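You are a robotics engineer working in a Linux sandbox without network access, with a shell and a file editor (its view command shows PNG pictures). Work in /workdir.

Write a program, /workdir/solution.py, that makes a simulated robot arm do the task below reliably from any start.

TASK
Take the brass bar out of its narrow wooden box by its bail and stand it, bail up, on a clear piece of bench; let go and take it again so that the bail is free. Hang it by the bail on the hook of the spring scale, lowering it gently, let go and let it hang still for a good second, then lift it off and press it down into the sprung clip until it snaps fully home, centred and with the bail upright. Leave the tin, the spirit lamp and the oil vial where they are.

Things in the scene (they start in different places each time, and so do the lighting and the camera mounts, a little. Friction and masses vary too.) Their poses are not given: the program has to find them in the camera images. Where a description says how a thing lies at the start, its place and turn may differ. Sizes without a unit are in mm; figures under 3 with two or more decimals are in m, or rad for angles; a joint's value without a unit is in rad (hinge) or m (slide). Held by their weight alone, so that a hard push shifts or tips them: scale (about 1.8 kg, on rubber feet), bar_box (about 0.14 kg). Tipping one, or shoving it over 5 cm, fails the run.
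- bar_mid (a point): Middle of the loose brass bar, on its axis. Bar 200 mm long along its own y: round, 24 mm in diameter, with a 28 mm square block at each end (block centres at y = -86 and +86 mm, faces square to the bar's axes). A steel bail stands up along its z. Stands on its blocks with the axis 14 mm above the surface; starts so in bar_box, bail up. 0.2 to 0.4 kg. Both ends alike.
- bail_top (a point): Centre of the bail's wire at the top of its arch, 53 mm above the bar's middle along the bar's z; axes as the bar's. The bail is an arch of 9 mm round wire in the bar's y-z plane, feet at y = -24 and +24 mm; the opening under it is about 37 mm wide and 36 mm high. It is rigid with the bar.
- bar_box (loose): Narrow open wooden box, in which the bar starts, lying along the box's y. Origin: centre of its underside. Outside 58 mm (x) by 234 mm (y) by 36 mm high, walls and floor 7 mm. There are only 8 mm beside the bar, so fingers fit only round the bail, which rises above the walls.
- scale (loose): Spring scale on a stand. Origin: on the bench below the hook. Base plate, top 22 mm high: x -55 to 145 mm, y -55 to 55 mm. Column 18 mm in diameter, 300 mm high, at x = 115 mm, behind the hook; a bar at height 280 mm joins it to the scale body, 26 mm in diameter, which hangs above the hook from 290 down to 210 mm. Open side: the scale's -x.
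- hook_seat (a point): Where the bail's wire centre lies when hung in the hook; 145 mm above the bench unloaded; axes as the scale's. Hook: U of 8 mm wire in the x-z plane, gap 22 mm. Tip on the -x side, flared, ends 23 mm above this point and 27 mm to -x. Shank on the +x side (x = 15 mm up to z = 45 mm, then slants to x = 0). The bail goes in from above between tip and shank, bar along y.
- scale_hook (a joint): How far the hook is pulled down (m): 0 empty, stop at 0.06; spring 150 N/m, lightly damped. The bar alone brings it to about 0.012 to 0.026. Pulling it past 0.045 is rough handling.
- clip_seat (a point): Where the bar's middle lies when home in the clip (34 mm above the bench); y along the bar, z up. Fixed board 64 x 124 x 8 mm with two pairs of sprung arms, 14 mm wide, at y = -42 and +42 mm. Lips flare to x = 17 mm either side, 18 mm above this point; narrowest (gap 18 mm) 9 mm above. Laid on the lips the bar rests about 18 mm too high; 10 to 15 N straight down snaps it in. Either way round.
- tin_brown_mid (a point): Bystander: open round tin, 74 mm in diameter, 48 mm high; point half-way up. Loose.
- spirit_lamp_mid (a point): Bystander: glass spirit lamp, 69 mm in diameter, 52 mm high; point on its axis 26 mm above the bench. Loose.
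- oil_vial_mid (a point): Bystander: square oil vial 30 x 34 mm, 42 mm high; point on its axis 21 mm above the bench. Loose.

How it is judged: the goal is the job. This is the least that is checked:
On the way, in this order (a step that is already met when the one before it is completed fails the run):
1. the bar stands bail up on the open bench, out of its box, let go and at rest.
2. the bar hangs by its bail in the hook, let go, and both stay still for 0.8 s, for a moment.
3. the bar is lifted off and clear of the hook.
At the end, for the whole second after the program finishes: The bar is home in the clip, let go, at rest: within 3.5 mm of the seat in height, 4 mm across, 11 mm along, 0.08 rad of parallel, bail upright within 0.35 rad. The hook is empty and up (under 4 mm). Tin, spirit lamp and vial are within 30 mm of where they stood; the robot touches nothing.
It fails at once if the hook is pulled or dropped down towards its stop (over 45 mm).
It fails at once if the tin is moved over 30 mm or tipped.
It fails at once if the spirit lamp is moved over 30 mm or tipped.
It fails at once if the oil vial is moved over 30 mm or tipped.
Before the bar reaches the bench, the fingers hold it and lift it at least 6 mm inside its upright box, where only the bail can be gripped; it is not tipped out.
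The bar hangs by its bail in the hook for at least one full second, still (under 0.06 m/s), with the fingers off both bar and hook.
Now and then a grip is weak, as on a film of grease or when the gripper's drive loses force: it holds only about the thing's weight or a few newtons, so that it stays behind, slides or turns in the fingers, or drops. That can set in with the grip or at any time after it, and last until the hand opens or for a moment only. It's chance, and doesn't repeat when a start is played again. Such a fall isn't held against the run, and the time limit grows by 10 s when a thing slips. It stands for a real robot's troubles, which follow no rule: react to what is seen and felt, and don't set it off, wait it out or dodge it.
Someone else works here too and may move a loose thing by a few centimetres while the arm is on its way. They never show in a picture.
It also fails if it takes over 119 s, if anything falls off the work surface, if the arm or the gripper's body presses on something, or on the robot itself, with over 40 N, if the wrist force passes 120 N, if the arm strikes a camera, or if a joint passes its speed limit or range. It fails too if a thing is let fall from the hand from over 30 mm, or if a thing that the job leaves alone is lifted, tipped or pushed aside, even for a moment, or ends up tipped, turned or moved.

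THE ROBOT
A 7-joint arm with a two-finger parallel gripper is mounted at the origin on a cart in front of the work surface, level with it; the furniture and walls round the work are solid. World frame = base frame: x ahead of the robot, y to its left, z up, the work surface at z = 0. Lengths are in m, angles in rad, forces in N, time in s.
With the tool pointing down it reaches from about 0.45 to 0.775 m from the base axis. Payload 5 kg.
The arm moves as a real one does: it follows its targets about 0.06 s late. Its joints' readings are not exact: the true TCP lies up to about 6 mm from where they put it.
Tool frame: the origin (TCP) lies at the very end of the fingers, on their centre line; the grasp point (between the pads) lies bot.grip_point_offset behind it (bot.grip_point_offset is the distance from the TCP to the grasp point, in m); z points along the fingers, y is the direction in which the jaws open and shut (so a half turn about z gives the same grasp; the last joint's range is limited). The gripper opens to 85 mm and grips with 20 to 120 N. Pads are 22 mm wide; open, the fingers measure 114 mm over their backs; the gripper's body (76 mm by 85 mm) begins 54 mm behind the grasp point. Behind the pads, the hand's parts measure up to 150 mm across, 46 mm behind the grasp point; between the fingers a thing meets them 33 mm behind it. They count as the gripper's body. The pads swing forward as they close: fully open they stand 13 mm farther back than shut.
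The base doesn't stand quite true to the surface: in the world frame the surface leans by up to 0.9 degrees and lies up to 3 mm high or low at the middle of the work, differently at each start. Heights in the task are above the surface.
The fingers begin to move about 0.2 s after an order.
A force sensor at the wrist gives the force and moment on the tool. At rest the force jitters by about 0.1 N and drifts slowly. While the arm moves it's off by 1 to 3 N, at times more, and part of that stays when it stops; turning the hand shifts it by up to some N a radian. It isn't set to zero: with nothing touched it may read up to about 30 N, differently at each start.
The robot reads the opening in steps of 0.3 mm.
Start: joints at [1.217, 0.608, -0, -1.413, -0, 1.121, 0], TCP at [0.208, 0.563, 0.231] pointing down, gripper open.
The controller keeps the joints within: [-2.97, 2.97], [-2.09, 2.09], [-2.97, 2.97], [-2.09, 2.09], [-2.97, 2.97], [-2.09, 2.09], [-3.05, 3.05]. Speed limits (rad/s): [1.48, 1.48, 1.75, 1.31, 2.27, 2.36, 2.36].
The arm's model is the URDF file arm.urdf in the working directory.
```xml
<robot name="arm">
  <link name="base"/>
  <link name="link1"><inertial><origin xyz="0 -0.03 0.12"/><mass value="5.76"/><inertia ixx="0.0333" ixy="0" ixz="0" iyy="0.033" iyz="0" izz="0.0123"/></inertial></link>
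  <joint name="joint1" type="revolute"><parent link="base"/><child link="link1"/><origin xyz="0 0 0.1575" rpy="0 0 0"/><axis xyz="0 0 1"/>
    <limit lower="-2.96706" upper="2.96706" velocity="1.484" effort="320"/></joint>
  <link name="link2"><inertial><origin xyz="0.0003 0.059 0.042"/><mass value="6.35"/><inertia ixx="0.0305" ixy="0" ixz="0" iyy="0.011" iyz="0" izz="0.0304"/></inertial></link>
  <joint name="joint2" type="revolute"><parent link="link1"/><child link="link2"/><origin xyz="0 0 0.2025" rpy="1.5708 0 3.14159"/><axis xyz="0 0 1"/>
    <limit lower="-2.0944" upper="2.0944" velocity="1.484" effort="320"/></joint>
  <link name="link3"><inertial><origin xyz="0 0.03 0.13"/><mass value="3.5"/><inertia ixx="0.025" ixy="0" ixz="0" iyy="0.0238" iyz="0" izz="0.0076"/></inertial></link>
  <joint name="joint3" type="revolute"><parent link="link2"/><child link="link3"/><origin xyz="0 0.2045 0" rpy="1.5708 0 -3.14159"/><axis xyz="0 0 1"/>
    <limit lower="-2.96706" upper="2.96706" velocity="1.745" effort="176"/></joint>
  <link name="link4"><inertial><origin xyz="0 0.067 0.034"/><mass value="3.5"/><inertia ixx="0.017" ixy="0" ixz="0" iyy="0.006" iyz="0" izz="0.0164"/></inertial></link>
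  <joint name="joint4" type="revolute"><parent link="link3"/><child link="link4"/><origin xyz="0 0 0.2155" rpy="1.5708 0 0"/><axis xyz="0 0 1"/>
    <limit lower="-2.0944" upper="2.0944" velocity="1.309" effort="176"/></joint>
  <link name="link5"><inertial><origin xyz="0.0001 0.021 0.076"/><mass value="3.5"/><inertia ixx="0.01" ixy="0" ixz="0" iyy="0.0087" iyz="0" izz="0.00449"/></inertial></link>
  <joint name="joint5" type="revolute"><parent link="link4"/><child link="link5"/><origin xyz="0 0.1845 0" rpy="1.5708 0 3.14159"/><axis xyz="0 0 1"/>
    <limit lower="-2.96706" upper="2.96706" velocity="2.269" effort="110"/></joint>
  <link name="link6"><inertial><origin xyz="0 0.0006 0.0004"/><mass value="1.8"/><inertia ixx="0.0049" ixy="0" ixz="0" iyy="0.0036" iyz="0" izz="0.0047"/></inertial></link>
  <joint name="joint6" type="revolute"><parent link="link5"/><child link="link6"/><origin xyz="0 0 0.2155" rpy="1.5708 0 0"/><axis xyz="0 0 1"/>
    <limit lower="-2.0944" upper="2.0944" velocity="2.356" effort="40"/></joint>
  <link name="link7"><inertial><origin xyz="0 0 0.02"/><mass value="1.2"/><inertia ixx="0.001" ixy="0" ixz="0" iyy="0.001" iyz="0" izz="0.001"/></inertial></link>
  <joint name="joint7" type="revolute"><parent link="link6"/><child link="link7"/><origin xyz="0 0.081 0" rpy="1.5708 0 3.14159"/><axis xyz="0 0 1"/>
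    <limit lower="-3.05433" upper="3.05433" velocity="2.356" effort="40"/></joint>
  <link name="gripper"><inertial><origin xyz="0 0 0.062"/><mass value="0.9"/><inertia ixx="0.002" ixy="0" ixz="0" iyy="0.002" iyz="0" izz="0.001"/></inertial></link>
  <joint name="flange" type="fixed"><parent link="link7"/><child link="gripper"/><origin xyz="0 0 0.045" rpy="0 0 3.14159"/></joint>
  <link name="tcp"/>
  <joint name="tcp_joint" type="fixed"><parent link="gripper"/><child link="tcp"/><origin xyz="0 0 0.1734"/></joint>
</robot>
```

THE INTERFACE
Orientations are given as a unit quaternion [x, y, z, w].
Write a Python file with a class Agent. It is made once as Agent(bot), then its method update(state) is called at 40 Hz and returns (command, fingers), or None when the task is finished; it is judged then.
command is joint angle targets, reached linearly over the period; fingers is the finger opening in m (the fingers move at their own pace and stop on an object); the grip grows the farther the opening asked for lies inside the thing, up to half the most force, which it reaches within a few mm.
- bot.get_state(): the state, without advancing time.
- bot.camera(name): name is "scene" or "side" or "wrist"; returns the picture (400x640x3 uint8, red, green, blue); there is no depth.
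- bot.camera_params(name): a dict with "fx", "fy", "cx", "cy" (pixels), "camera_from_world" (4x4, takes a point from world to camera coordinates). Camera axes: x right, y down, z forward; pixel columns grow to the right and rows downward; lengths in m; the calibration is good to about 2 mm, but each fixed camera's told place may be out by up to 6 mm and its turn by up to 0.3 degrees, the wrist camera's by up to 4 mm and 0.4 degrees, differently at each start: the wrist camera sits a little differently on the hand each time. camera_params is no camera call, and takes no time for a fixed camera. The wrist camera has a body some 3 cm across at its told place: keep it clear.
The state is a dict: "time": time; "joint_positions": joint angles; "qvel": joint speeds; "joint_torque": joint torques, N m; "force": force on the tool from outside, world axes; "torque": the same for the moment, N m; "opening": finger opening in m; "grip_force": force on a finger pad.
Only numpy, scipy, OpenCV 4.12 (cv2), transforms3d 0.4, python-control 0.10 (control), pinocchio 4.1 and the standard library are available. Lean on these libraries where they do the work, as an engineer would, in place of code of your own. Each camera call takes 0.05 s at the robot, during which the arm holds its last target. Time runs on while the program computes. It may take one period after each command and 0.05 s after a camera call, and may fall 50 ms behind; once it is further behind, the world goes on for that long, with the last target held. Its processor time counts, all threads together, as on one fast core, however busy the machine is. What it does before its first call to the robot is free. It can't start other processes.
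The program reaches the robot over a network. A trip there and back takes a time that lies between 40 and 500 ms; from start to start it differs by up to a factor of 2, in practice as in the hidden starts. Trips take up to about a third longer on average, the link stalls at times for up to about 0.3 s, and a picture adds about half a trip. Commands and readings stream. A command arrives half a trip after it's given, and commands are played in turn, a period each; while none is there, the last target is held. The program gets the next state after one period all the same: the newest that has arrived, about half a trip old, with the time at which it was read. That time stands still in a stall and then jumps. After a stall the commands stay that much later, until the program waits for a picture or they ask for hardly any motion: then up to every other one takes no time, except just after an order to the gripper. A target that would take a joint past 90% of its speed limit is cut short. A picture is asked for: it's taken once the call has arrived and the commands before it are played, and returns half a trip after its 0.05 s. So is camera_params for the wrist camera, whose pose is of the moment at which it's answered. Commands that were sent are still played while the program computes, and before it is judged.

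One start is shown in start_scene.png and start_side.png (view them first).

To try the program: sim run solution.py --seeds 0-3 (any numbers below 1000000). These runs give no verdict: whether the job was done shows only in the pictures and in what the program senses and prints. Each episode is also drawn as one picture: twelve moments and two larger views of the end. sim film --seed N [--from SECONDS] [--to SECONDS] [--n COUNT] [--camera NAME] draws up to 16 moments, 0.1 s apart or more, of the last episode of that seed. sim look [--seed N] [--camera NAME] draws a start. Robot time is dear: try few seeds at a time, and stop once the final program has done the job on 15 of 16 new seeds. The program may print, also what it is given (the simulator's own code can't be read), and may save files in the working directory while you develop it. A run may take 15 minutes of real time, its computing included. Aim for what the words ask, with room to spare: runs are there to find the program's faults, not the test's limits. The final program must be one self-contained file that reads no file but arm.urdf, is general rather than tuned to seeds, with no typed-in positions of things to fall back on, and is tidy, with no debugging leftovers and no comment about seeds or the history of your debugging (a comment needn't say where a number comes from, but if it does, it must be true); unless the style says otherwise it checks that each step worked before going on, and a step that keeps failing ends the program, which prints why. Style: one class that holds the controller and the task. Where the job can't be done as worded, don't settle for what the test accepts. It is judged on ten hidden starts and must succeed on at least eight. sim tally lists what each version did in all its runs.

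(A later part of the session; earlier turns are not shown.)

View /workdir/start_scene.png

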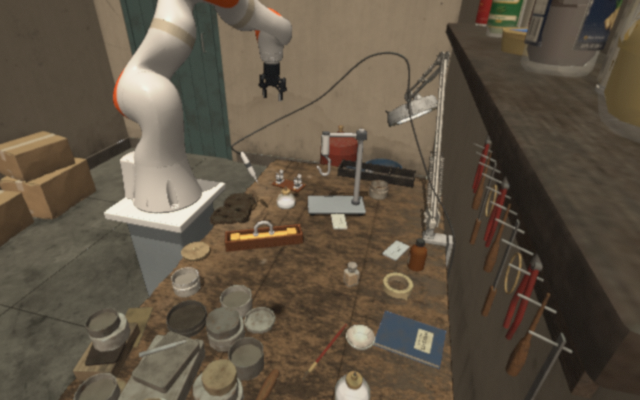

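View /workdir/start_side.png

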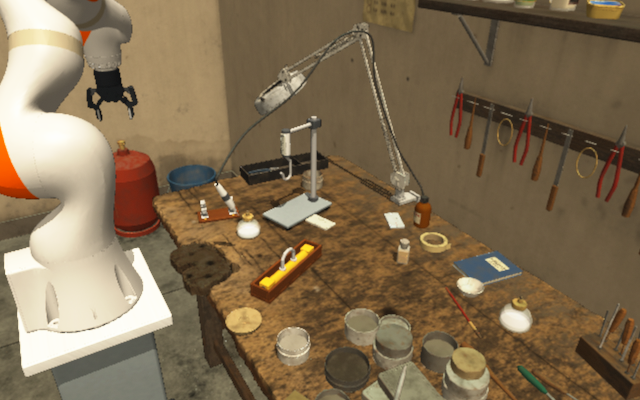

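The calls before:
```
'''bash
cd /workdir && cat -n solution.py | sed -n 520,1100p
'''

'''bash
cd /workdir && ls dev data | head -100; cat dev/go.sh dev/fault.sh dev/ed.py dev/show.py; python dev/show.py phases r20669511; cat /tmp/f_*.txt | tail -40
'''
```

```text
   520	        self.say("found the bar again")
   521	
   522	    # ------------------------------------------------------------------ handling the bar
   523	
   524	    def usable_grips(self, kind):
   525	        """The grips of this kind that can be taken on the bar as it lies, the best first."""
   526	        options = []
   527	        for grip in GRIPS[kind]:
   528	            tool = self.bar @ grip.tool
   529	            tips = apply(tool, box((-11, 11), (-grip.opening / MM / 2 - 7, grip.opening / MM / 2 + 7), (-5,)))
   530	            if tool[2, 2] > -0.5 or abs(tool[2, 1]) > 0.72 or np.any(tips[:, 2] < self.bench(tips) - 0.002):
   531	                continue
   532	            q, above = self.ik(tool), self.ik(backed(tool, 0.085))
   533	            if q is None or above is None:
   534	                continue
   535	            room = min(self.room_for(q, grip.opening), self.room_for(above, grip.opening))
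   536	            if room > -0.008:
   537	                options.append((self.duration(self.q, q) + 60 * max(0.015 - room, 0) + 2 * abs(tool[2, 1]), grip))
   538	        return [grip for _, grip in sorted(options, key=lambda option: option[0])]
   539	
   540	    def take(self, grip):
   541	        """Approaches in two stages, looking at each in case the bar has been moved."""
   542	        self.opening = grip.opening
   543	        for _ in range(TRIES):
   544	            self.plan_travel(backed(self.bar @ grip.tool, 0.09))
   545	            if self.see_bar((yield from self.look())) > 0.02:
   546	                continue
   547	            self.plan_line(backed(self.bar @ grip.tool, 0.036), NEAR_SPEED)
   548	            if self.see_bar((yield from self.look()), close=True) < 0.008:
   549	                break
   550	            self.plan_line(backed(self.fk(self.q), 0.04), NEAR_SPEED)
   551	        else:
   552	            raise RuntimeError("the bar does not stay in place")
   553	        if not self.bench_samples:
   554	            self.note_box()
   555	        yield from self.close_on(grip)
   556	
   557	    def close_on(self, grip):
   558	        self.grip = grip
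   559	        self.plan_line(self.bar @ grip.tool, 0.08)
   560	        yield from self.go()
   561	        yield from self.settle()
   562	        self.opening = 0.0
   563	        yield from self.wait_for(lambda: self.state["opening"] < grip.width + 0.006 and self.fingers_still(), 2.5)
   564	        if abs(self.state["opening"] - grip.width) > 0.004:
   565	            raise RuntimeError(f"the fingers stopped at {self.state['opening'] / MM:.0f} mm on the {grip.kind}")
   566	        if self.state["grip_force"] < FIRM_GRIP:
   567	            raise RuntimeError("the grip is weak")
   568	        self.held, self.firm, self.taken_from = inv(grip.tool), True, self.bar
   569	
   570	    def plan_lift(self):
   571	        """Up to carrying height; from under the hook, out to the scale's open side first."""
   572	        tool = self.fk(self.q)
   573	        low = raised(tool, 0.025)
   574	        high = raised(tool, max(CARRY_HEIGHT + self.bench(tool[:3, 3]) - self.bar[2, 3], 0.025))
   575	        self.plan_line(raised(tool, 0.012), 0.05)
   576	        begun, options = self.route, []
   577	        for distance in (0, 0.03, 0.06, 0.09, 0.12):
   578	            out = frame(-distance * self.scale[:3, 0])
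   579	            self.route = list(begun)
   580	            for stop in (low, out @ low, out @ high):
   581	                self.plan_line(stop, NEAR_SPEED if distance else 0.2, must=False)
   582	            room = self.scale_room(self.balls([q for q, _ in self.route], self.grip.width, self.held))
   583	            options.append((min(room.min(), room[-1].min() - 0.01), self.route))
   584	            if options[-1][0] > 0.008:
   585	                break
   586	        self.route = max(options, key=lambda option: option[0])[1]
   587	
   588	    def put_down(self):
   589	        """Stands the bar on clear bench, placed so that the next grip can be taken."""
   590	        for _ in range(TRIES):
   591	            spot = self.choose_spot()
   592	            self.plan_travel(raised(spot, CARRY_HEIGHT - AXIS_HEIGHT) @ self.grip.tool)
   593	            view = yield from self.check_hold()
   594	            if self.spot_still_clear(spot, view):
   595	                break
   596	        else:
   597	            raise RuntimeError("no piece of bench stays clear")
   598	        tool = spot @ inv(self.held)
   599	        doubt = 0.004 + 0.015 * norm(self.bench_samples - spot[:3, 3], axis=1).min()
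   600	        self.plan_line(raised(tool, 0.02), 0.2)
   601	        self.plan_line(raised(tool, doubt), 0.06)
   602	        yield from self.go()
   603	        loaded = yield from self.feel()
   604	        yield from self.press_down(doubt + 0.012, 6.5, loaded)
   605	        yield from self.release()
   606	        self.weight = np.clip((yield from self.feel())[2] - loaded[2], *BAR_WEIGHTS)
   607	        self.note_bench(self.bar[:3, 3] - AXIS_HEIGHT * UP)
   608	        self.plan_line(backed(self.fk(self.q), 0.06), CARRY_SPEED, must=False)
   609	        self.stood = self.stood or self.bar[2, 2] > 0.85
   610	        self.say("stood the bar on the bench")
   611	
   612	    def lay_down(self):
   613	        """Lays a bar that has swung down in the block grip flat again, about its low end."""
   614	        end = np.array([0, -np.sign(self.grip.tool[1, 3]) * 0.1, 0])
   615	        pitch = np.arcsin(abs(self.bar[2, 1]))
   616	        low = apply(self.bar, end)
   617	        flat = frame(rotvec=yaw_of(self.bar) * UP) @ self.lying_flat(self.grip)
   618	        flat[:3, 3] = np.r_[low[:2], self.bench(low) + AXIS_HEIGHT] - flat[:3, :3] @ end
   619	
   620	        def swung(angle):
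   621	            shift = 0.184 * (np.sin(angle) * UP + (1 - np.cos(angle)) * flat[:3, :3] @ end / norm(end))
   622	            return frame(shift) @ flat @ self.grip.tool
   623	
   624	        q = self.ik(flat @ self.grip.tool)
   625	        if q is None or self.room_for(q, self.grip.opening, flat) < -0.004:
   626	            flat = self.choose_spot()
   627	            self.plan_line(raised(self.fk(self.q), max(0.09 - low[2], 0)), NEAR_SPEED)
   628	            self.plan_travel(raised(swung(pitch), 0.08))
   629	            yield from self.check_hold()
   630	        for angle in np.linspace(pitch, 0.05, 6):
   631	            self.plan_line(swung(angle), 0.08)
   632	        yield from self.go()
   633	        self.held = inv(self.grip.tool)
   634	        yield from self.press_down(0.025, 12, (yield from self.feel()))
   635	        yield from self.release()
   636	
   637	    def release(self):
   638	        self.opening = self.grip.opening
   639	        self.held = None
   640	        yield from self.wait_for(lambda: self.state["opening"] > self.opening - 0.012, 2.5)
   641	        if self.state["opening"] < self.opening - 0.015:
   642	            raise RuntimeError("the fingers do not open")
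   643	
   644	    def lost(self):
   645	        opening = self.state["opening"]
   646	        return opening < 0.003 or (opening < self.grip.width - 0.005 and self.state["grip_force"] < 2)
   647	
   648	    def check_hold(self, force_limit=BUMP):
   649	        """Goes the planned way, then measures how the bar sits in the fingers."""
   650	        yield from self.go(force_limit)
   651	        view = yield from self.look()
   652	        before = self.held
   653	        self.see_held(view)
   654	        shift, turn = gap(self.held, before)
   655	        if shift > 0.012 or turn > 0.15:
   656	            raise RuntimeError("the bar has slipped in the fingers")
   657	        view.cover.append((BAR, self.bar))
   658	        return view
   659	
   660	    def hook_pose(self, side, x, z, lean):
   661	        """The tool pose that puts the bail's wire at (x, z) in the scale's frame."""
   662	        return self.scale @ frame((x, 0, z), (0, lean, 0)) @ frame(-BAIL_TOP, side * UP) @ inv(self.held)
   663	
   664	    def choose_side(self):
   665	        options = []
   666	        for side in (0.0, np.pi):
   667	            way = [self.ik(self.hook_pose(side, *stop)) for stop in HOOK_WAY + [(0, SEAT_HEIGHT - 0.026, 0)]]
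   668	            if all(q is not None for q in way):
   669	                room = min(self.room_for(q, self.grip.opening) for q in way)
   670	                options.append((self.duration(self.q, way[0]) + 100 * max(0.02 - room, 0), side))
   671	        if not options:
   672	            raise RuntimeError("the hook is out of reach")
   673	        return min(options)[1]
   674	
   675	    def lying_flat(self, grip):
   676	        """The way up that this grip can lay the bar: upright if it can."""
   677	        rolls = [frame(rotvec=(0, roll, 0)) for roll in (0, np.pi / 2, -np.pi / 2, np.pi)]
   678	        return next(roll for roll in rolls if (roll @ grip.tool)[2, 2] < -0.3)
   679	
   680	    def choose_spot(self):
   681	        spot = self.find_spot(self.grip)
   682	        if spot is None:
   683	            raise RuntimeError("there is no clear piece of bench within reach")
   684	        return spot
   685	
   686	    def find_spot(self, grip):
   687	        """The bar's pose on the bench that leaves room for this grip and the next, with least travel."""
   688	        roll = self.lying_flat(grip)
   689	        kind = "legs" if roll[2, 2] < 0.5 else "bail" if self.weighed else "block"
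   690	        goal = raised(self.clip, 0.08) if self.weighed else self.scale @ frame((HOOK_WAY[0][0], 0, 0.127))
   691	        x, y = np.meshgrid(MAP_X[::4], MAP_Y[::4])
   692	        places = np.c_[x.ravel(), y.ravel(), np.zeros(x.size)]
   693	        places = places[self.map_distance(places) > 0.035]
   694	        places[:, 2] = self.bench(places) + AXIS_HEIGHT
   695	        detour = norm(places - self.bar[:3, 3], axis=1) + norm(places - goal[:3, 3], axis=1)
   696	        options = []
   697	        for yaw, then in itertools.product(np.linspace(0, 2 * np.pi, 24, endpoint=False), GRIPS[kind]):
   698	            lying = frame(rotvec=yaw * UP) @ roll
   699	            if (lying @ then.tool)[2, 2] > -0.6:
   700	                continue
   701	            usable = np.ones(len(places), bool)
   702	            for tool in (lying @ grip.tool, lying @ then.tool):
   703	                reach = norm(places + apply(tool, WRIST) - SHOULDER, axis=1)
   704	                usable &= (reach > WRIST_REACH[0] + 0.02) & (reach < WRIST_REACH[1] - 0.02)
   705	            balls = [self.placed(lying, BAR_BALLS)]
   706	            balls += [self.placed(lying @ g.tool, self.hand_balls(g.opening)) for g in (grip, then)]
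   707	            balls = np.vstack(balls)
   708	            balls = balls[balls[:, 2] - balls[:, 3] < 0.1]
   709	            room = (self.map_distance(places[usable, None] + balls[:, :3]) - balls[:, 3]).min(axis=1, initial=1)
   710	            cost = 2 * detour[usable] + 80 * np.maximum(0.035 - room, 0)
   711	            options += [(cost[i], frame(places[usable][i]) @ lying, then) for i in np.argsort(cost)[:3] if room[i] > 0.012]
   712	        best = []
   713	        for cost, spot, then in sorted(options, key=lambda option: option[0]):
   714	            tools = [spot @ grip.tool, raised(spot, 0.1) @ grip.tool, spot @ then.tool, backed(spot @ then.tool, 0.09)]
   715	            qs = [self.ik(tool) for tool in tools]
   716	            if all(q is not None for q in qs) and self.scale_room(self.balls(qs, then.opening)).min() > 0.03:
   717	                onward = [self.ik(goal @ frame(rotvec=turn * UP) @ then.tool) for turn in (0, np.pi)]
   718	                carry = min([self.duration(qs[3], q) for q in onward if q is not None], default=0)
   719	                carry += self.duration(self.q, qs[1])
   720	                best.append((cost + 2 * carry + self.duration(qs[1], qs[3]), spot))
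   721	            if len(best) == 60:
   722	                break
   723	        return min(best, key=lambda option: option[0])[1] if best else None
   724	
   725	    def handiest(self, tools, where):
   726	        """The reachable tool pose that is quickest to get to and has room."""
   727	        options = []
   728	        for tool in tools:
   729	            q = self.ik(tool)
   730	            if q is not None:
   731	                room = self.clearance([q])
   732	                options.append((self.duration(self.q, q) + 100 * max(0.02 - room, 0), tool))
   733	        if not options:
   734	            raise RuntimeError(f"the arm cannot reach {where}")
   735	        return min(options, key=lambda option: option[0])[1]
   736	
   737	    # ------------------------------------------------------------------ moving
   738	
   739	    def fk(self, q):
   740	        pin.framesForwardKinematics(self.model, self.data, q)
   741	        return self.data.oMf[self.tcp].homogeneous
   742	
   743	    def ik(self, tool, q=None):
   744	        """Joint angles for a tool pose, near `q` if given; None if it is out of reach."""
   745	        wrist = apply(tool, WRIST)
   746	        if not WRIST_REACH[0] < norm(wrist - SHOULDER) < WRIST_REACH[1]:
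   747	            return None
   748	        fresh = q is None
   749	        if fresh:
   750	            heading = azimuth(tool[:3, 1]) + np.pi / 2
   751	            q = [azimuth(wrist), 0.55, 0, -1.6, 0, 1.0, wrap(azimuth(wrist) - heading)]
   752	        q = np.array(q, float)
   753	        for _ in range(30):
   754	            now = self.fk(q)
   755	            error = np.r_[tool[:3, 3] - now[:3, 3], pin.log3(tool[:3, :3] @ now[:3, :3].T)]
   756	            if norm(error) < 2e-5:
   757	                if fresh:
   758	                    q[6] = wrap(q[6])
   759	                return q if np.all(np.abs(q) < JOINT_RANGE) and q[5] > 0.12 else None
   760	            J = pin.computeFrameJacobian(self.model, self.data, q, self.tcp, pin.LOCAL_WORLD_ALIGNED)[:, USED_JOINTS]
   761	            step = np.linalg.solve(J.T @ J + 1e-6 * np.eye(6), J.T @ error)
   762	            q[USED_JOINTS] += step * min(1, 0.4 / np.abs(step).max())
   763	        return None
   764	
   765	    def overview(self, bearing):
   766	        """A tool pose above the scale's top from which the camera looks straight down."""
   767	        return hand_pose((0.5 * np.cos(bearing), 0.5 * np.sin(bearing), 0.39), bearing, 0.3)
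   768	
   769	    def duration(self, a, b):
   770	        return max(np.max(np.abs(b - a) / JOINT_SPEED), norm(self.fk(a)[:3, 3] - self.fk(b)[:3, 3]) / FREE_SPEED)
   771	
   772	    def route_end(self):
   773	        return self.route[-1][0] if self.route else self.q
   774	
   775	    def between(self, a, b):
   776	        return np.linspace(a, b, 2 + int(np.abs(b - a).max() / 0.05))
   777	
   778	    def plan_joints(self, q):
   779	        speed = FREE_SPEED if self.held is None else CARRY_SPEED
   780	        self.route += [(p, speed) for p in self.between(self.route_end(), q)[1:]]
< truncated lines 262-318 >
...])
   838	        spans = np.maximum(np.max(np.abs(np.diff(path, axis=0)) / JOINT_SPEED, axis=1),
   839	                           norm(np.diff(points, axis=0), axis=1) / speeds)
   840	        times = np.r_[0, np.cumsum(spans + 1e-6)]
   841	        window = np.hanning(int(np.clip(9 + 6 * times[-1], 9, 18)))
   842	        ticks = np.arange(2 - len(window), times[-1] / PERIOD + len(window) + 1) * PERIOD
   843	        targets = np.column_stack([np.convolve(np.interp(ticks, times, joint), window / window.sum(), "valid")
   844	                                   for joint in path.T])
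   845	        resting = np.median([s["force"] for s in self.recent], axis=0)
   846	        start = self.fk(path[0])
   847	        for k, target in enumerate(targets):
   848	            velocity = target - self.q
   849	            self.set_target(target)
   850	            yield
   851	            # The sensor's zero shifts as the hand turns.
   852	            allowed = force_limit + 10 * gap(start, self.fk(target))[1]
   853	            pushed = min(norm(s["force"] - resting) for s in list(self.recent)[-3:]) > allowed
   854	            trouble = self.grip_trouble() or (pushed and "the hand has met something")
   855	            if trouble:
   856	                for share in (0.75, 0.5, 0.25):
   857	                    self.set_target(self.q + share * velocity)
   858	                    yield
   859	                if pushed:
   860	                    self.route = [(q, NEAR_SPEED) for q in targets[max(k - 24, 0):k + 1][::-1]]
   861	                    yield from self.go(force_limit=np.inf)
   862	                raise RuntimeError(trouble)
   863	
   864	    def grip_trouble(self):
   865	        if self.held is None:
   866	            return None
   867	        if self.lost():
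   868	            return "the bar has left the fingers"
   869	        if self.firm and self.state["grip_force"] < FIRM_GRIP:
   870	            self.firm = False
   871	            return "the grip has weakened"
   872	        return None
   873	
   874	    def press_down(self, distance, force, unloaded, lead=0.0009):
   875	        """Creeps down until the force has risen by `force`, then eases off to light contact.
   876	
   877	        The target is never more than `lead` ahead of the last reported position, and half
   878	        that once something is felt, so that the delay of the link cannot build up a large force.
   879	        """
   880	        yield from self.settle()
   881	        start, depth = self.fk(self.q), 0.0
   882	        top = self.fk(self.state["joint_positions"])[2, 3]
   883	        trail = []
   884	        while True:
   885	            reached = top - self.fk(self.state["joint_positions"])[2, 3]
   886	            push = self.state["force"][2] - unloaded[2]
   887	            trail.append((reached, push))
   888	            if push > force:
   889	                break
   890	            if self.lost():
   891	                raise RuntimeError("the bar has left the fingers")
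   892	            if reached > distance - 0.0005 or len(trail) > 14 / PERIOD:
   893	                raise RuntimeError("the bar has met nothing firm")
   894	            ahead = lead if push < 1.2 else lead / 2 + push / ARM_STIFFNESS
   895	            depth = max(depth, min(depth + 5 * lead * PERIOD, reached + ahead, distance))
   896	            self.set_height(start, -depth)
   897	            yield
   898	        self.set_height(start, -max([0.0] + [reached for reached, push in trail if push < 0.6 * force]))
   899	        yield from self.wait(0.1)
   900	
   901	    def set_height(self, tool, height):
   902	        q = self.ik(raised(tool, height), self.q)
   903	        if q is None:
   904	            raise RuntimeError("the arm cannot reach down far enough")
   905	        self.set_target(q)
   906	
   907	    def set_target(self, q):
   908	        self.q = q
   909	        if self.held is not None:
   910	            self.bar = self.fk(q) @ self.held
   911	
   912	    def wait(self, seconds):
   913	        for _ in range(round(seconds / PERIOD)):
   914	            yield
   915	
   916	    def wait_for(self, condition, seconds):
   917	        for _ in range(round(seconds / PERIOD)):
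   918	            yield
   919	            if condition():
   920	                return
   921	
   922	    def settle(self):
   923	        """Waits until the readings show the arm at its target."""
   924	        yield from self.wait_for(lambda: np.abs(self.state["joint_positions"] - self.q).max() < 0.0005, 0.9)
   925	
   926	    def fingers_still(self):
   927	        states = list(self.recent)[-5:]
   928	        return np.ptp([s["opening"] for s in states]) < 0.0005 and states[-1]["time"] - states[0]["time"] > 0.07
   929	
   930	    def feel(self):
   931	        """The force at rest."""
   932	        yield from self.settle()
   933	        yield from self.wait(0.2)
   934	        return np.mean([s["force"] for s in list(self.recent)[-5:]], axis=0)
   935	
   936	    # ------------------------------------------------------------------ free space
   937	
   938	    def bench(self, points):
   939	        """Height of the bench under the points."""
   940	        return self.bench_point[2] + (points[..., :2] - self.bench_point[:2]) @ self.bench_slope
   941	
   942	    def note_bench(self, point):
   943	        """Adds a point measured on the bench to its plane."""
   944	        self.bench_samples.append(point)
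   945	        self.bench_point = np.mean(self.bench_samples, axis=0)
   946	        offsets = self.bench_samples - self.bench_point
   947	        across = offsets[:, :2]
   948	        self.bench_slope = np.linalg.solve(across.T @ across + 0.015 * np.eye(2), across.T @ offsets[:, 2])
   949	
   950	    def map_bench(self, views):
   951	        """Marks what no view shows to be bench, level by level."""
   952	        self.obstacles = np.ones((len(MAP_LEVELS), len(MAP_X), len(MAP_Y)), bool)
   953	        seen = np.zeros_like(self.obstacles)
   954	        for view in views:
   955	            foreign = cv2.dilate(view.foreign, np.ones((3, 3)))
   956	            for k, level in enumerate(MAP_LEVELS):
   957	                value, visible = self.from_above(view, foreign, level)
   958	                self.obstacles[k] &= ~(visible & (value < 0.5))
   959	                seen[k] |= visible
   960	        self.obstacles &= seen | ~seen[0]
   961	        self.obstacles[0] |= np.hypot(MAP_X[:, None], MAP_Y) < NEAREST
   962	        # Wide things pass for tall ones, but the heights of these three are known.
   963	        self.obstacles[2:] &= ~self.footprint(self.scale, (-0.065, 0.155), (-0.065, 0.065))
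   964	        self.obstacles[3:] &= ~self.footprint(self.bar, (-0.055, 0.055), (-0.135, 0.135))
   965	        self.obstacles[4:] &= ~self.footprint(self.clip, (-0.05, 0.05), (-0.08, 0.08))
   966	        self.note_plate()
   967	
   968	    def note_plate(self):
   969	        self.obstacles[:2] |= self.footprint(self.scale, (-0.055, 0.145), (-0.055, 0.055))
   970	        self.update_distances()
   971	
   972	    def footprint(self, pose, xs, ys):
   973	        x, y = np.meshgrid(MAP_X, MAP_Y, indexing="ij")
   974	        local = np.dstack([x - pose[0, 3], y - pose[1, 3]]) @ frame(rotvec=yaw_of(pose) * UP)[:2, :2]
   975	        return np.all((local > (xs[0], ys[0])) & (local < (xs[1], ys[1])), axis=2)
   976	
   977	    def note_box(self):
   978	        """The bar's place in its box, seen from close by, gives the box's place and the bench's height."""
   979	        self.obstacles[:3] |= self.footprint(self.bar, (-0.033, 0.033), (-0.122, 0.122))
   980	        self.update_distances()
   981	        self.note_bench(self.bar[:3, 3] - IN_BOX_HEIGHT * UP)
   982	
   983	    def spot_still_clear(self, spot, view):
   984	        """Checks the spot in a fresh view, and adds to the map what has come there."""
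   985	        value, visible = self.from_above(view, view.foreign, spot[2, 3] - AXIS_HEIGHT)
   986	        found = visible & (value > 0.9) & self.footprint(spot, (-0.028, 0.028), (-0.104, 0.104))
   987	        if found.sum() < 8:
   988	            return True
   989	        self.obstacles |= cv2.dilate(found.astype(np.uint8), np.ones((5, 5))) > 0
   990	        self.update_distances()
   991	        return False
   992	
   993	    def update_distances(self):
   994	        self.distances = CELL * np.stack([cv2.distanceTransform((~level).astype(np.uint8), cv2.DIST_L2, 5)
   995	                                          for level in self.obstacles], axis=-1)
   996	
   997	    def map_distance(self, points):
   998	        i = np.clip(np.rint((points[..., 0] - MAP_X[0]) / CELL).astype(int), 0, len(MAP_X) - 1)
   999	        j = np.clip(np.rint((points[..., 1] - MAP_Y[0]) / CELL).astype(int), 0, len(MAP_Y) - 1)
  1000	        over = np.maximum(points[..., 2:] - self.bench_point[2] - MAP_LEVELS - 0.008, 0)
  1001	        return np.sqrt((self.distances[i, j] ** 2 + over ** 2).min(axis=-1))
  1002	
  1003	    def hand_balls(self, opening):
  1004	        y = opening / MM / 2
  1005	        balls = [(0, s * across, z, r) for across, z, r in ((y + 5, -14, 13), (y + 9, -38, 16), (38 + y / 2.5, -68, 21))
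  1006	                 for s in (-1, 1)]
  1007	        balls += [(0, 0, -108, 46), (0, 0, -150, 43), (0, 0, -205, 54), (0, 0, -285, 76), (*self.mount[:3, 3] / MM, 24)]
  1008	        return np.array(balls) * MM
  1009	
  1010	    def placed(self, pose, balls):
  1011	        return np.c_[apply(pose, balls[:, :3]), balls[:, 3]]
  1012	
  1013	    def balls(self, qs, opening, held=None):
  1014	        """Balls round the fingers (the first four), the hand, a bar in it and the forearm, for each of `qs`."""
  1015	        hand = self.hand_balls(opening)
  1016	        if held is not None:
  1017	            hand = np.vstack([hand, self.placed(held, BAR_BALLS)])
  1018	        balls = []
  1019	        for q in qs:
  1020	            tool = self.fk(q)
  1021	            forearm = np.linspace(self.data.oMi[4].translation, self.data.oMi[6].translation, 5)[:-1]
  1022	            balls.append(np.vstack([self.placed(tool, hand), np.c_[forearm, np.full(4, 0.075)]]))
  1023	        return np.array(balls)
  1024	
  1025	    def room_between(self, balls, others):
  1026	        distances = cdist(balls[..., :3].reshape(-1, 3), others[:, :3]) - others[:, 3]
  1027	        return distances.min(axis=1).reshape(balls.shape[:-1]) - balls[..., 3]
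  1028	
  1029	    def scale_room(self, balls):
  1030	        return self.room_between(balls, self.placed(self.scale, SCALE_BALLS))
  1031	
  1032	    def room(self, balls):
  1033	        return np.minimum(self.scale_room(balls), self.map_distance(balls[..., :3]) - balls[..., 3])
  1034	
  1035	    def over_bench(self, balls):
  1036	        return balls[..., 2] - balls[..., 3] - self.bench(balls)
  1037	
  1038	    def clearance(self, qs):
  1039	        """The least room that the arm and what it holds have on a way."""
  1040	        balls = self.balls(qs, self.opening if self.held is None else self.grip.width, self.held)
  1041	        room = min(self.room(balls).min(), self.over_bench(balls).min())
  1042	        if self.held is None:
  1043	            room = min(room, self.room_between(balls, self.placed(self.bar, BAR_BALLS)).min() + 0.005)
  1044	        return room
  1045	
  1046	    def room_for(self, q, opening, bar=None):
  1047	        """The room for a grip, in which the fingers and the bar may be down at the bench."""
  1048	        balls = self.balls([q], opening)[0]
  1049	        room = min(self.room(balls).min(), self.over_bench(balls[4:]).min())
  1050	        return room if bar is None else min(room, self.room(self.placed(bar, BAR_BALLS)).min())
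  1051	
  1052	    # ------------------------------------------------------------------ seeing
  1053	
  1054	    def look(self):
  1055	        """Goes the planned way and takes a picture with the wrist camera."""
  1056	        yield from self.go()
  1057	        yield
  1058	        image = self.bot.camera("wrist")
  1059	        self.state = self.bot.get_state()
  1060	        return self.make_view(image, self.fk(self.q), self.state["opening"])
  1061	
  1062	    def make_view(self, image, tool, opening):
  1063	        """Tells materials apart by colour ratios, which shadows hardly change."""
  1064	        rgb = image.astype(np.float32)
  1065	        log = np.log(cv2.GaussianBlur(rgb, (0, 0), 0.7) + 4)
  1066	        red, yellow = log[..., 0] - log[..., 1], log[..., 1] - log[..., 2]
  1067	        grey = ramp(red + yellow, 0.34, 0.14)
  1068	        likeness = {BRASS: ramp(yellow - red, 0.15, 0.33), WOOD: ramp(red, 0.28, 0.39),
  1069	                    STEEL: grey, PLATE: grey, RUBBER: ramp(rgb[..., 1], 80, 45)}
  1070	        foreign = np.maximum.reduce([ramp(yellow - red, 0.15, 0.23), likeness[WOOD], ramp(red + yellow, 0.38, 0.22)])
  1071	        return SimpleNamespace(rgb=rgb, likeness=likeness, foreign=cv2.medianBlur(foreign, 5),
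  1072	                               tool=tool, opening=opening, cover=[])
  1073	
  1074	    def see_bar(self, view, close=False):
  1075	        """Measures the loose bar anew; returns how far it is from where it was thought to be."""
  1076	        before = self.bar
  1077	        spread = (0.005, 0.005, 0.002, 0.01, 0.05, 0.02) if close else (0.01, 0.01, 0.006, 0.04, 0.1, 0.1)
  1078	        guesses = [before, self.match(BAR_PATCH, [view], before, within=0.07)]
  1079	        self.bar = self.best_fit("bar", BAR, guesses, [view], spread, 0.55)
  1080	        if gap(before, self.bar)[1] > 0.6:
  1081	            raise RuntimeError("the bar does not lie as expected")
  1082	        return gap(before, self.bar)[0]
  1083	
  1084	    def see_held(self, view):
  1085	        """Measures the bar in the fingers, where it can slide and turn about the jaws' axis."""
  1086	        if self.lost():
  1087	            raise RuntimeError("the bar has left the fingers")
  1088	        spread = (0.002, 0.004, 0.004, 0.05, 0.05, 0.02)
  1089	        bar, share, _ = self.fit(BAR, view.tool @ self.held, [view], spread)
  1090	        if share < 0.7:
  1091	            guesses = [view.tool @ frame((0, 0, slide - 0.012), (0, turn, 0)) @ frame((0, 0, 0.012)) @ inv(self.grip.tool)
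  1092	                       for slide, turn in SLIPS]
  1093	            bar = self.best_fit("bar in the fingers", BAR, [bar] + guesses, [view], spread, 0.4)
  1094	        self.bar, self.held = bar, inv(view.tool) @ bar
  1095	
  1096	    def see_scale(self, view):
  1097	        """Measures the unloaded scale anew; returns how far it is from where it was thought to be."""
  1098	        before = self.scale
  1099	        guesses = [before, self.match(SCALE_PATCH, [view], before, within=0.07)]
  1100	        self.scale = self.best_fit("scale", SCALE, guesses, [view], (0.01, 0.01, 0.005, 0.01, 0.01, 0.1), 0.45)
```

```text
data:
ba0.pk
close.pkl
first.pkl
g0_97906.pkl
g1_97959.pkl
r18427279.pkl
r18825276.pkl
r18834830.pkl
r18844328.pkl
r18876452.pkl
r19134712.pkl
r19134874.pkl
r19136432.pkl
r19139271.pkl
r19489334.pkl
r19547454.pkl
r19614927.pkl
r19698448.pkl
r19760509.pkl
r19845342.pkl
r19914501.pkl
r20190932.pkl
r20272554.pkl
r20362756.pkl
r20574684.pkl
r20669511.pkl
s7611226.pkl
s7611527.pkl
s7611916.pkl
s7613609.pkl
s7623315.pkl
s7623329.pkl
s7623554.pkl

dev:
ba.py
clipstat.py
common.py
ed.py
f_A.py
f_B.py
f_C.py
f_D.py
f_F.py
f_H.py
fallen.py
fault.sh
go.sh
grab.py
logged.py
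off.py
show.py
survey.py
survey2.py
survey3.py
t1.py
vis.py
wrap.py
#!/bin/bash
cd /workdir; cat solution.py dev/wrap.py $2 > dev/logged.py; sim run dev/logged.py --seeds $1
#!/bin/bash
# fault.sh name seed 'condition' opening seconds
cd /workdir; cat solution.py dev/wrap.py > dev/f_$1.py
cat >> dev/f_$1.py <<X
def _f(s,r,w,st):
    if not hasattr(s,'t0'):
        s.t0=None;s.n=0
    if s.t0 is None and s.held is not None:
        x,y,z=apply(inv(s.scale)@s.bar,BAIL_TOP);h=s.bar[2,3];kind=s.grip.kind;far=norm((s.bar-s.taken_from)[:2,3]);clip=norm((s.bar-s.clip)[:2,3])
        if $3: s.t0=0;print('FAULT',st['time'],w)
    if s.t0 is not None:
        s.t0+=.025
        if s.t0<$5 and s.opening==0: return r[0],$4
    return r
Agent.FAULT=_f
X
sim run dev/f_$1.py --seeds $2 > /tmp/f_$1.txt 2>&1
s=open('/workdir/solution.py').read()
def rep(a,b):
    global s
    assert s.count(a)>=1,a
    s=s.replace(a,b)
def between(a,b,new):
    global s
    i=s.index(a);j=s.index(b,i);s=s[:i]+new+s[j:]
def done(): open('/workdir/solution.py','w').write(s)
import sys;sys.path[:0]=['/workdir','/workdir/dev']
from off import *
def load(f):
    d=pickle.load(open(f,'rb'));s=d['S'][0]
    a=Agent(Bot(s['st'],dict(fx=1,fy=1,cx=0,cy=0,camera_from_world=np.eye(4))));a.focal=d['focal'];a.centre=d['centre'];a.mount=d['mount'];return a,d
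def pics(f,lo=4,hi=99,out='/tmp/a.png',sc=.62,cols=5):
    a,d=load(f);o=[]
    for i,s in enumerate(d['S']):
        if not lo<=i<hi: continue
        v=a.make_view(s['im'],s['tool'],s['opening']);im=s['im'].copy();txt=''
        for n in('BAR','SCALE','CLIP','HOOK'):
            F=[x for x in d['F'] if x['n']==n and i in x['views']]
            if F:
                x=max(F,key=lambda x:x['score']);overlay(a,v,getattr(solution,n),x['pose'],im=im);txt+=' %s %.2f'%(n,x['score'])
                if n=='BAR': v.cover.append((BAR,x['pose']))
                D=inv(F[0]['guess'])@x['pose']
                print(i,'%.1f'%s['t'],n,'%.2f'%x['score'],len(F),np.round(x['pose'][:3,3]*1e3,1),'d',np.round(D[:3,3]*1e3,1),np.round(pin.log3(D[:3,:3])*57.3,1))
        cv2.putText(im,'%d %.1f'%(i,s['t'])+txt,(5,390),0,.8,(255,255,0),2);o.append(im)
    o+=[o[0]*0]*(-len(o)%cols)
    save(out,cv2.resize(np.vstack([np.hstack(o[i:i+cols]) for i in range(0,len(o),cols)]),None,fx=sc,fy=sc,interpolation=cv2.INTER_AREA))
def trace(f,t0,t1,k=4):
    d=pickle.load(open(f,'rb'))
    for st,q,g,w,kind in d['L'][::k]:
        if t0<=st['time']<=t1:
            T=fk(st['joint_positions']);print('%.2f'%st['time'],np.round(T[:3,3]*1e3,1),'%.1f'%(fk(q)[2,3]*1e3),np.round(st['force'],1),np.round(st['torque']@T[:3,:3],2),'%.1f %.0f'%(st['opening']*1e3,st['grip_force']),w[-40:])
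def phases(f):
    d=pickle.load(open(f,'rb'));last=None;f0=None
    for w,g in itertools.groupby(d['L'],key=lambda l:l[3]):
        g=list(g);F=np.array([l[0]['force'] for l in g])
        if len(g)>2: print('%.1f %.1f %s dF %.0f'%(g[0][0]['time'],len(g)*.025,w,norm(F-d['L'][0][0]['force'],axis=1).max()))
if __name__=='__main__':
    f='data/'+sys.argv[2]+'.pkl';globals()[sys.argv[1]](f,*[eval(x) for x in sys.argv[3:]])
0.1 1.2 survey/look/go dF 11
1.3 0.6 survey/look/go dF 11
2.2 0.6 survey/look/go dF 13
3.1 0.6 survey/look/go dF 12
4.0 1.1 stand_on_bench/take/look/go dF 11
5.9 0.6 stand_on_bench/take/look/go dF 7
6.8 0.8 stand_on_bench/take/close_on/go dF 6
7.9 0.1 stand_on_bench/take/close_on/settle/wait_for dF 5
8.0 0.8 stand_on_bench/take/close_on/wait_for dF 7
8.8 1.1 stand_on_bench/put_down/check_hold/go dF 8
10.0 0.3 recover/settle/wait_for dF 9
10.3 0.6 recover/release/wait_for dF 3
11.3 0.8 recover/search_bar/look/go dF 5
12.0 0.7 stand_on_bench/take/look/go dF 8
13.4 0.7 stand_on_bench/take/look/go dF 6
14.4 0.8 stand_on_bench/take/close_on/go dF 7
15.4 0.1 stand_on_bench/take/close_on/settle/wait_for dF 5
15.5 0.8 stand_on_bench/take/close_on/wait_for dF 6
16.3 2.6 stand_on_bench/put_down/check_hold/go dF 9
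19.1 0.9 stand_on_bench/put_down/go dF 8
20.2 0.1 stand_on_bench/put_down/feel/settle/wait_for dF 6
20.4 0.2 stand_on_bench/put_down/feel/wait dF 4
20.6 3.6 stand_on_bench/put_down/press_down dF 4
24.1 0.1 stand_on_bench/put_down/press_down/wait dF 10
24.2 0.6 stand_on_bench/put_down/release/wait_for dF 14
24.9 0.2 stand_on_bench/put_down/feel/wait dF 2
25.1 1.1 hang/take/look/go dF 8
26.2 0.7 hang/take/look/go dF 5
27.2 0.7 hang/take/close_on/go dF 5
28.1 0.1 hang/take/close_on/settle/wait_for dF 5
28.3 0.7 hang/take/close_on/wait_for dF 12
29.0 4.0 hang/check_hold/go dF 12
33.0 0.3 hang/check_hold/go dF 12
33.6 0.5 hang/check_hold/go dF 13
34.5 1.7 hang/check_hold/go dF 10
36.9 0.2 hang/feel/wait dF 8
37.1 1.5 hang/check_hold/go dF 9
39.0 0.2 hang/feel/wait dF 6
39.2 0.5 hang/go dF 6
39.7 0.6 hang/release/wait_for dF 7
40.2 0.2 let_hang/wait dF 7
40.4 0.2 let_hang/wait dF 7
40.9 0.2 let_hang/wait dF 7
41.3 0.2 let_hang/wait dF 7
41.8 0.3 lift_off/close_on/go dF 7
42.4 0.2 lift_off/close_on/settle/wait_for dF 7
42.5 0.7 lift_off/close_on/wait_for dF 7
43.2 1.2 lift_off/leave_hook/check_hold/go dF 9
44.4 1.7 lift_off/leave_hook/go dF 10
46.5 0.6 lift_off/leave_hook/check_hold/go dF 9
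47.1 0.7 lift_off/put_down/check_hold/go dF 10
48.2 0.8 lift_off/put_down/check_hold/go dF 10
49.4 2.2 lift_off/put_down/check_hold/go dF 14
52.4 0.2 recover/get_rid_of_bar/put_down/check_hold/go dF 7
53.4 0.2 recover/get_rid_of_bar/put_down/check_hold/go dF 7
54.4 0.2 recover/get_rid_of_bar/put_down/check_hold/go dF 7
55.4 0.2 recover/get_rid_of_bar/put_down/check_hold/go dF 7
      36.1 s  found the bar again
      38.9 s  the bar has hung still
      48.6 s  lifted the bar off the hook
      58.1 s  stood the bar on the bench
      72.6 s  the bar lies 0.3 mm across, 1.3 mm along and 1.3 mm above the seat
      72.6 s  done: the bar has been weighed and is home in the clip
    data/r20272554.pkl
seed 14 drawn, picture: /workdir/pics/film_29_14.png
1 run
seed 15: ran (65.54 s, 1.52 s of it while the program computed)
  peaks (forces smoothed over 0.04 s; joint_speed as a share of its limit): {'wrist_N': 25.05, 'joint_speed': 0.69}
  printed:
       4.7 s  found the bar, the scale and the clip
      16.1 s  stood the bar on the bench
    FAULT 23.6667 hang/check_hold/go
      24.2 s  'hang' failed: the grip has weakened
      29.9 s  found the bar again
      32.8 s  the bar has hung still
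      41.9 s  lifted the bar off the hook
      49.9 s  stood the bar on the bench
      64.0 s  the bar lies -0.9 mm across, -4.3 mm along and -0.4 mm above the seat
      64.0 s  done: the bar has been weighed and is home in the clip
    data/r20362756.pkl
seed 15 drawn, picture: /workdir/pics/film_30_15.png
1 run
seed 13: ran (60.97 s, 1.15 s of it while the program computed)
  peaks (forces smoothed over 0.04 s; joint_speed as a share of its limit): {'wrist_N': 23.16, 'joint_speed': 0.69}; upsets: ['scale was moved 32 mm at 5.7 s']
  printed:
       4.2 s  found the bar, the scale and the clip
      16.0 s  stood the bar on the bench
      28.2 s  hung the bar (2.9 N)
      30.1 s  the bar has hung still
    FAULT 33.4 lift_off/leave_hook/go
      33.8 s  'lift off' failed: the grip has weakened
      46.0 s  found the bar again
      59.5 s  the bar lies 0.2 mm across, 0.9 mm along and 1.7 mm above the seat
      59.5 s  done: the bar has been weighed and is home in the clip
    data/r19914501.pkl
seed 13 drawn, picture: /workdir/pics/film_27_13.png
1 run
```

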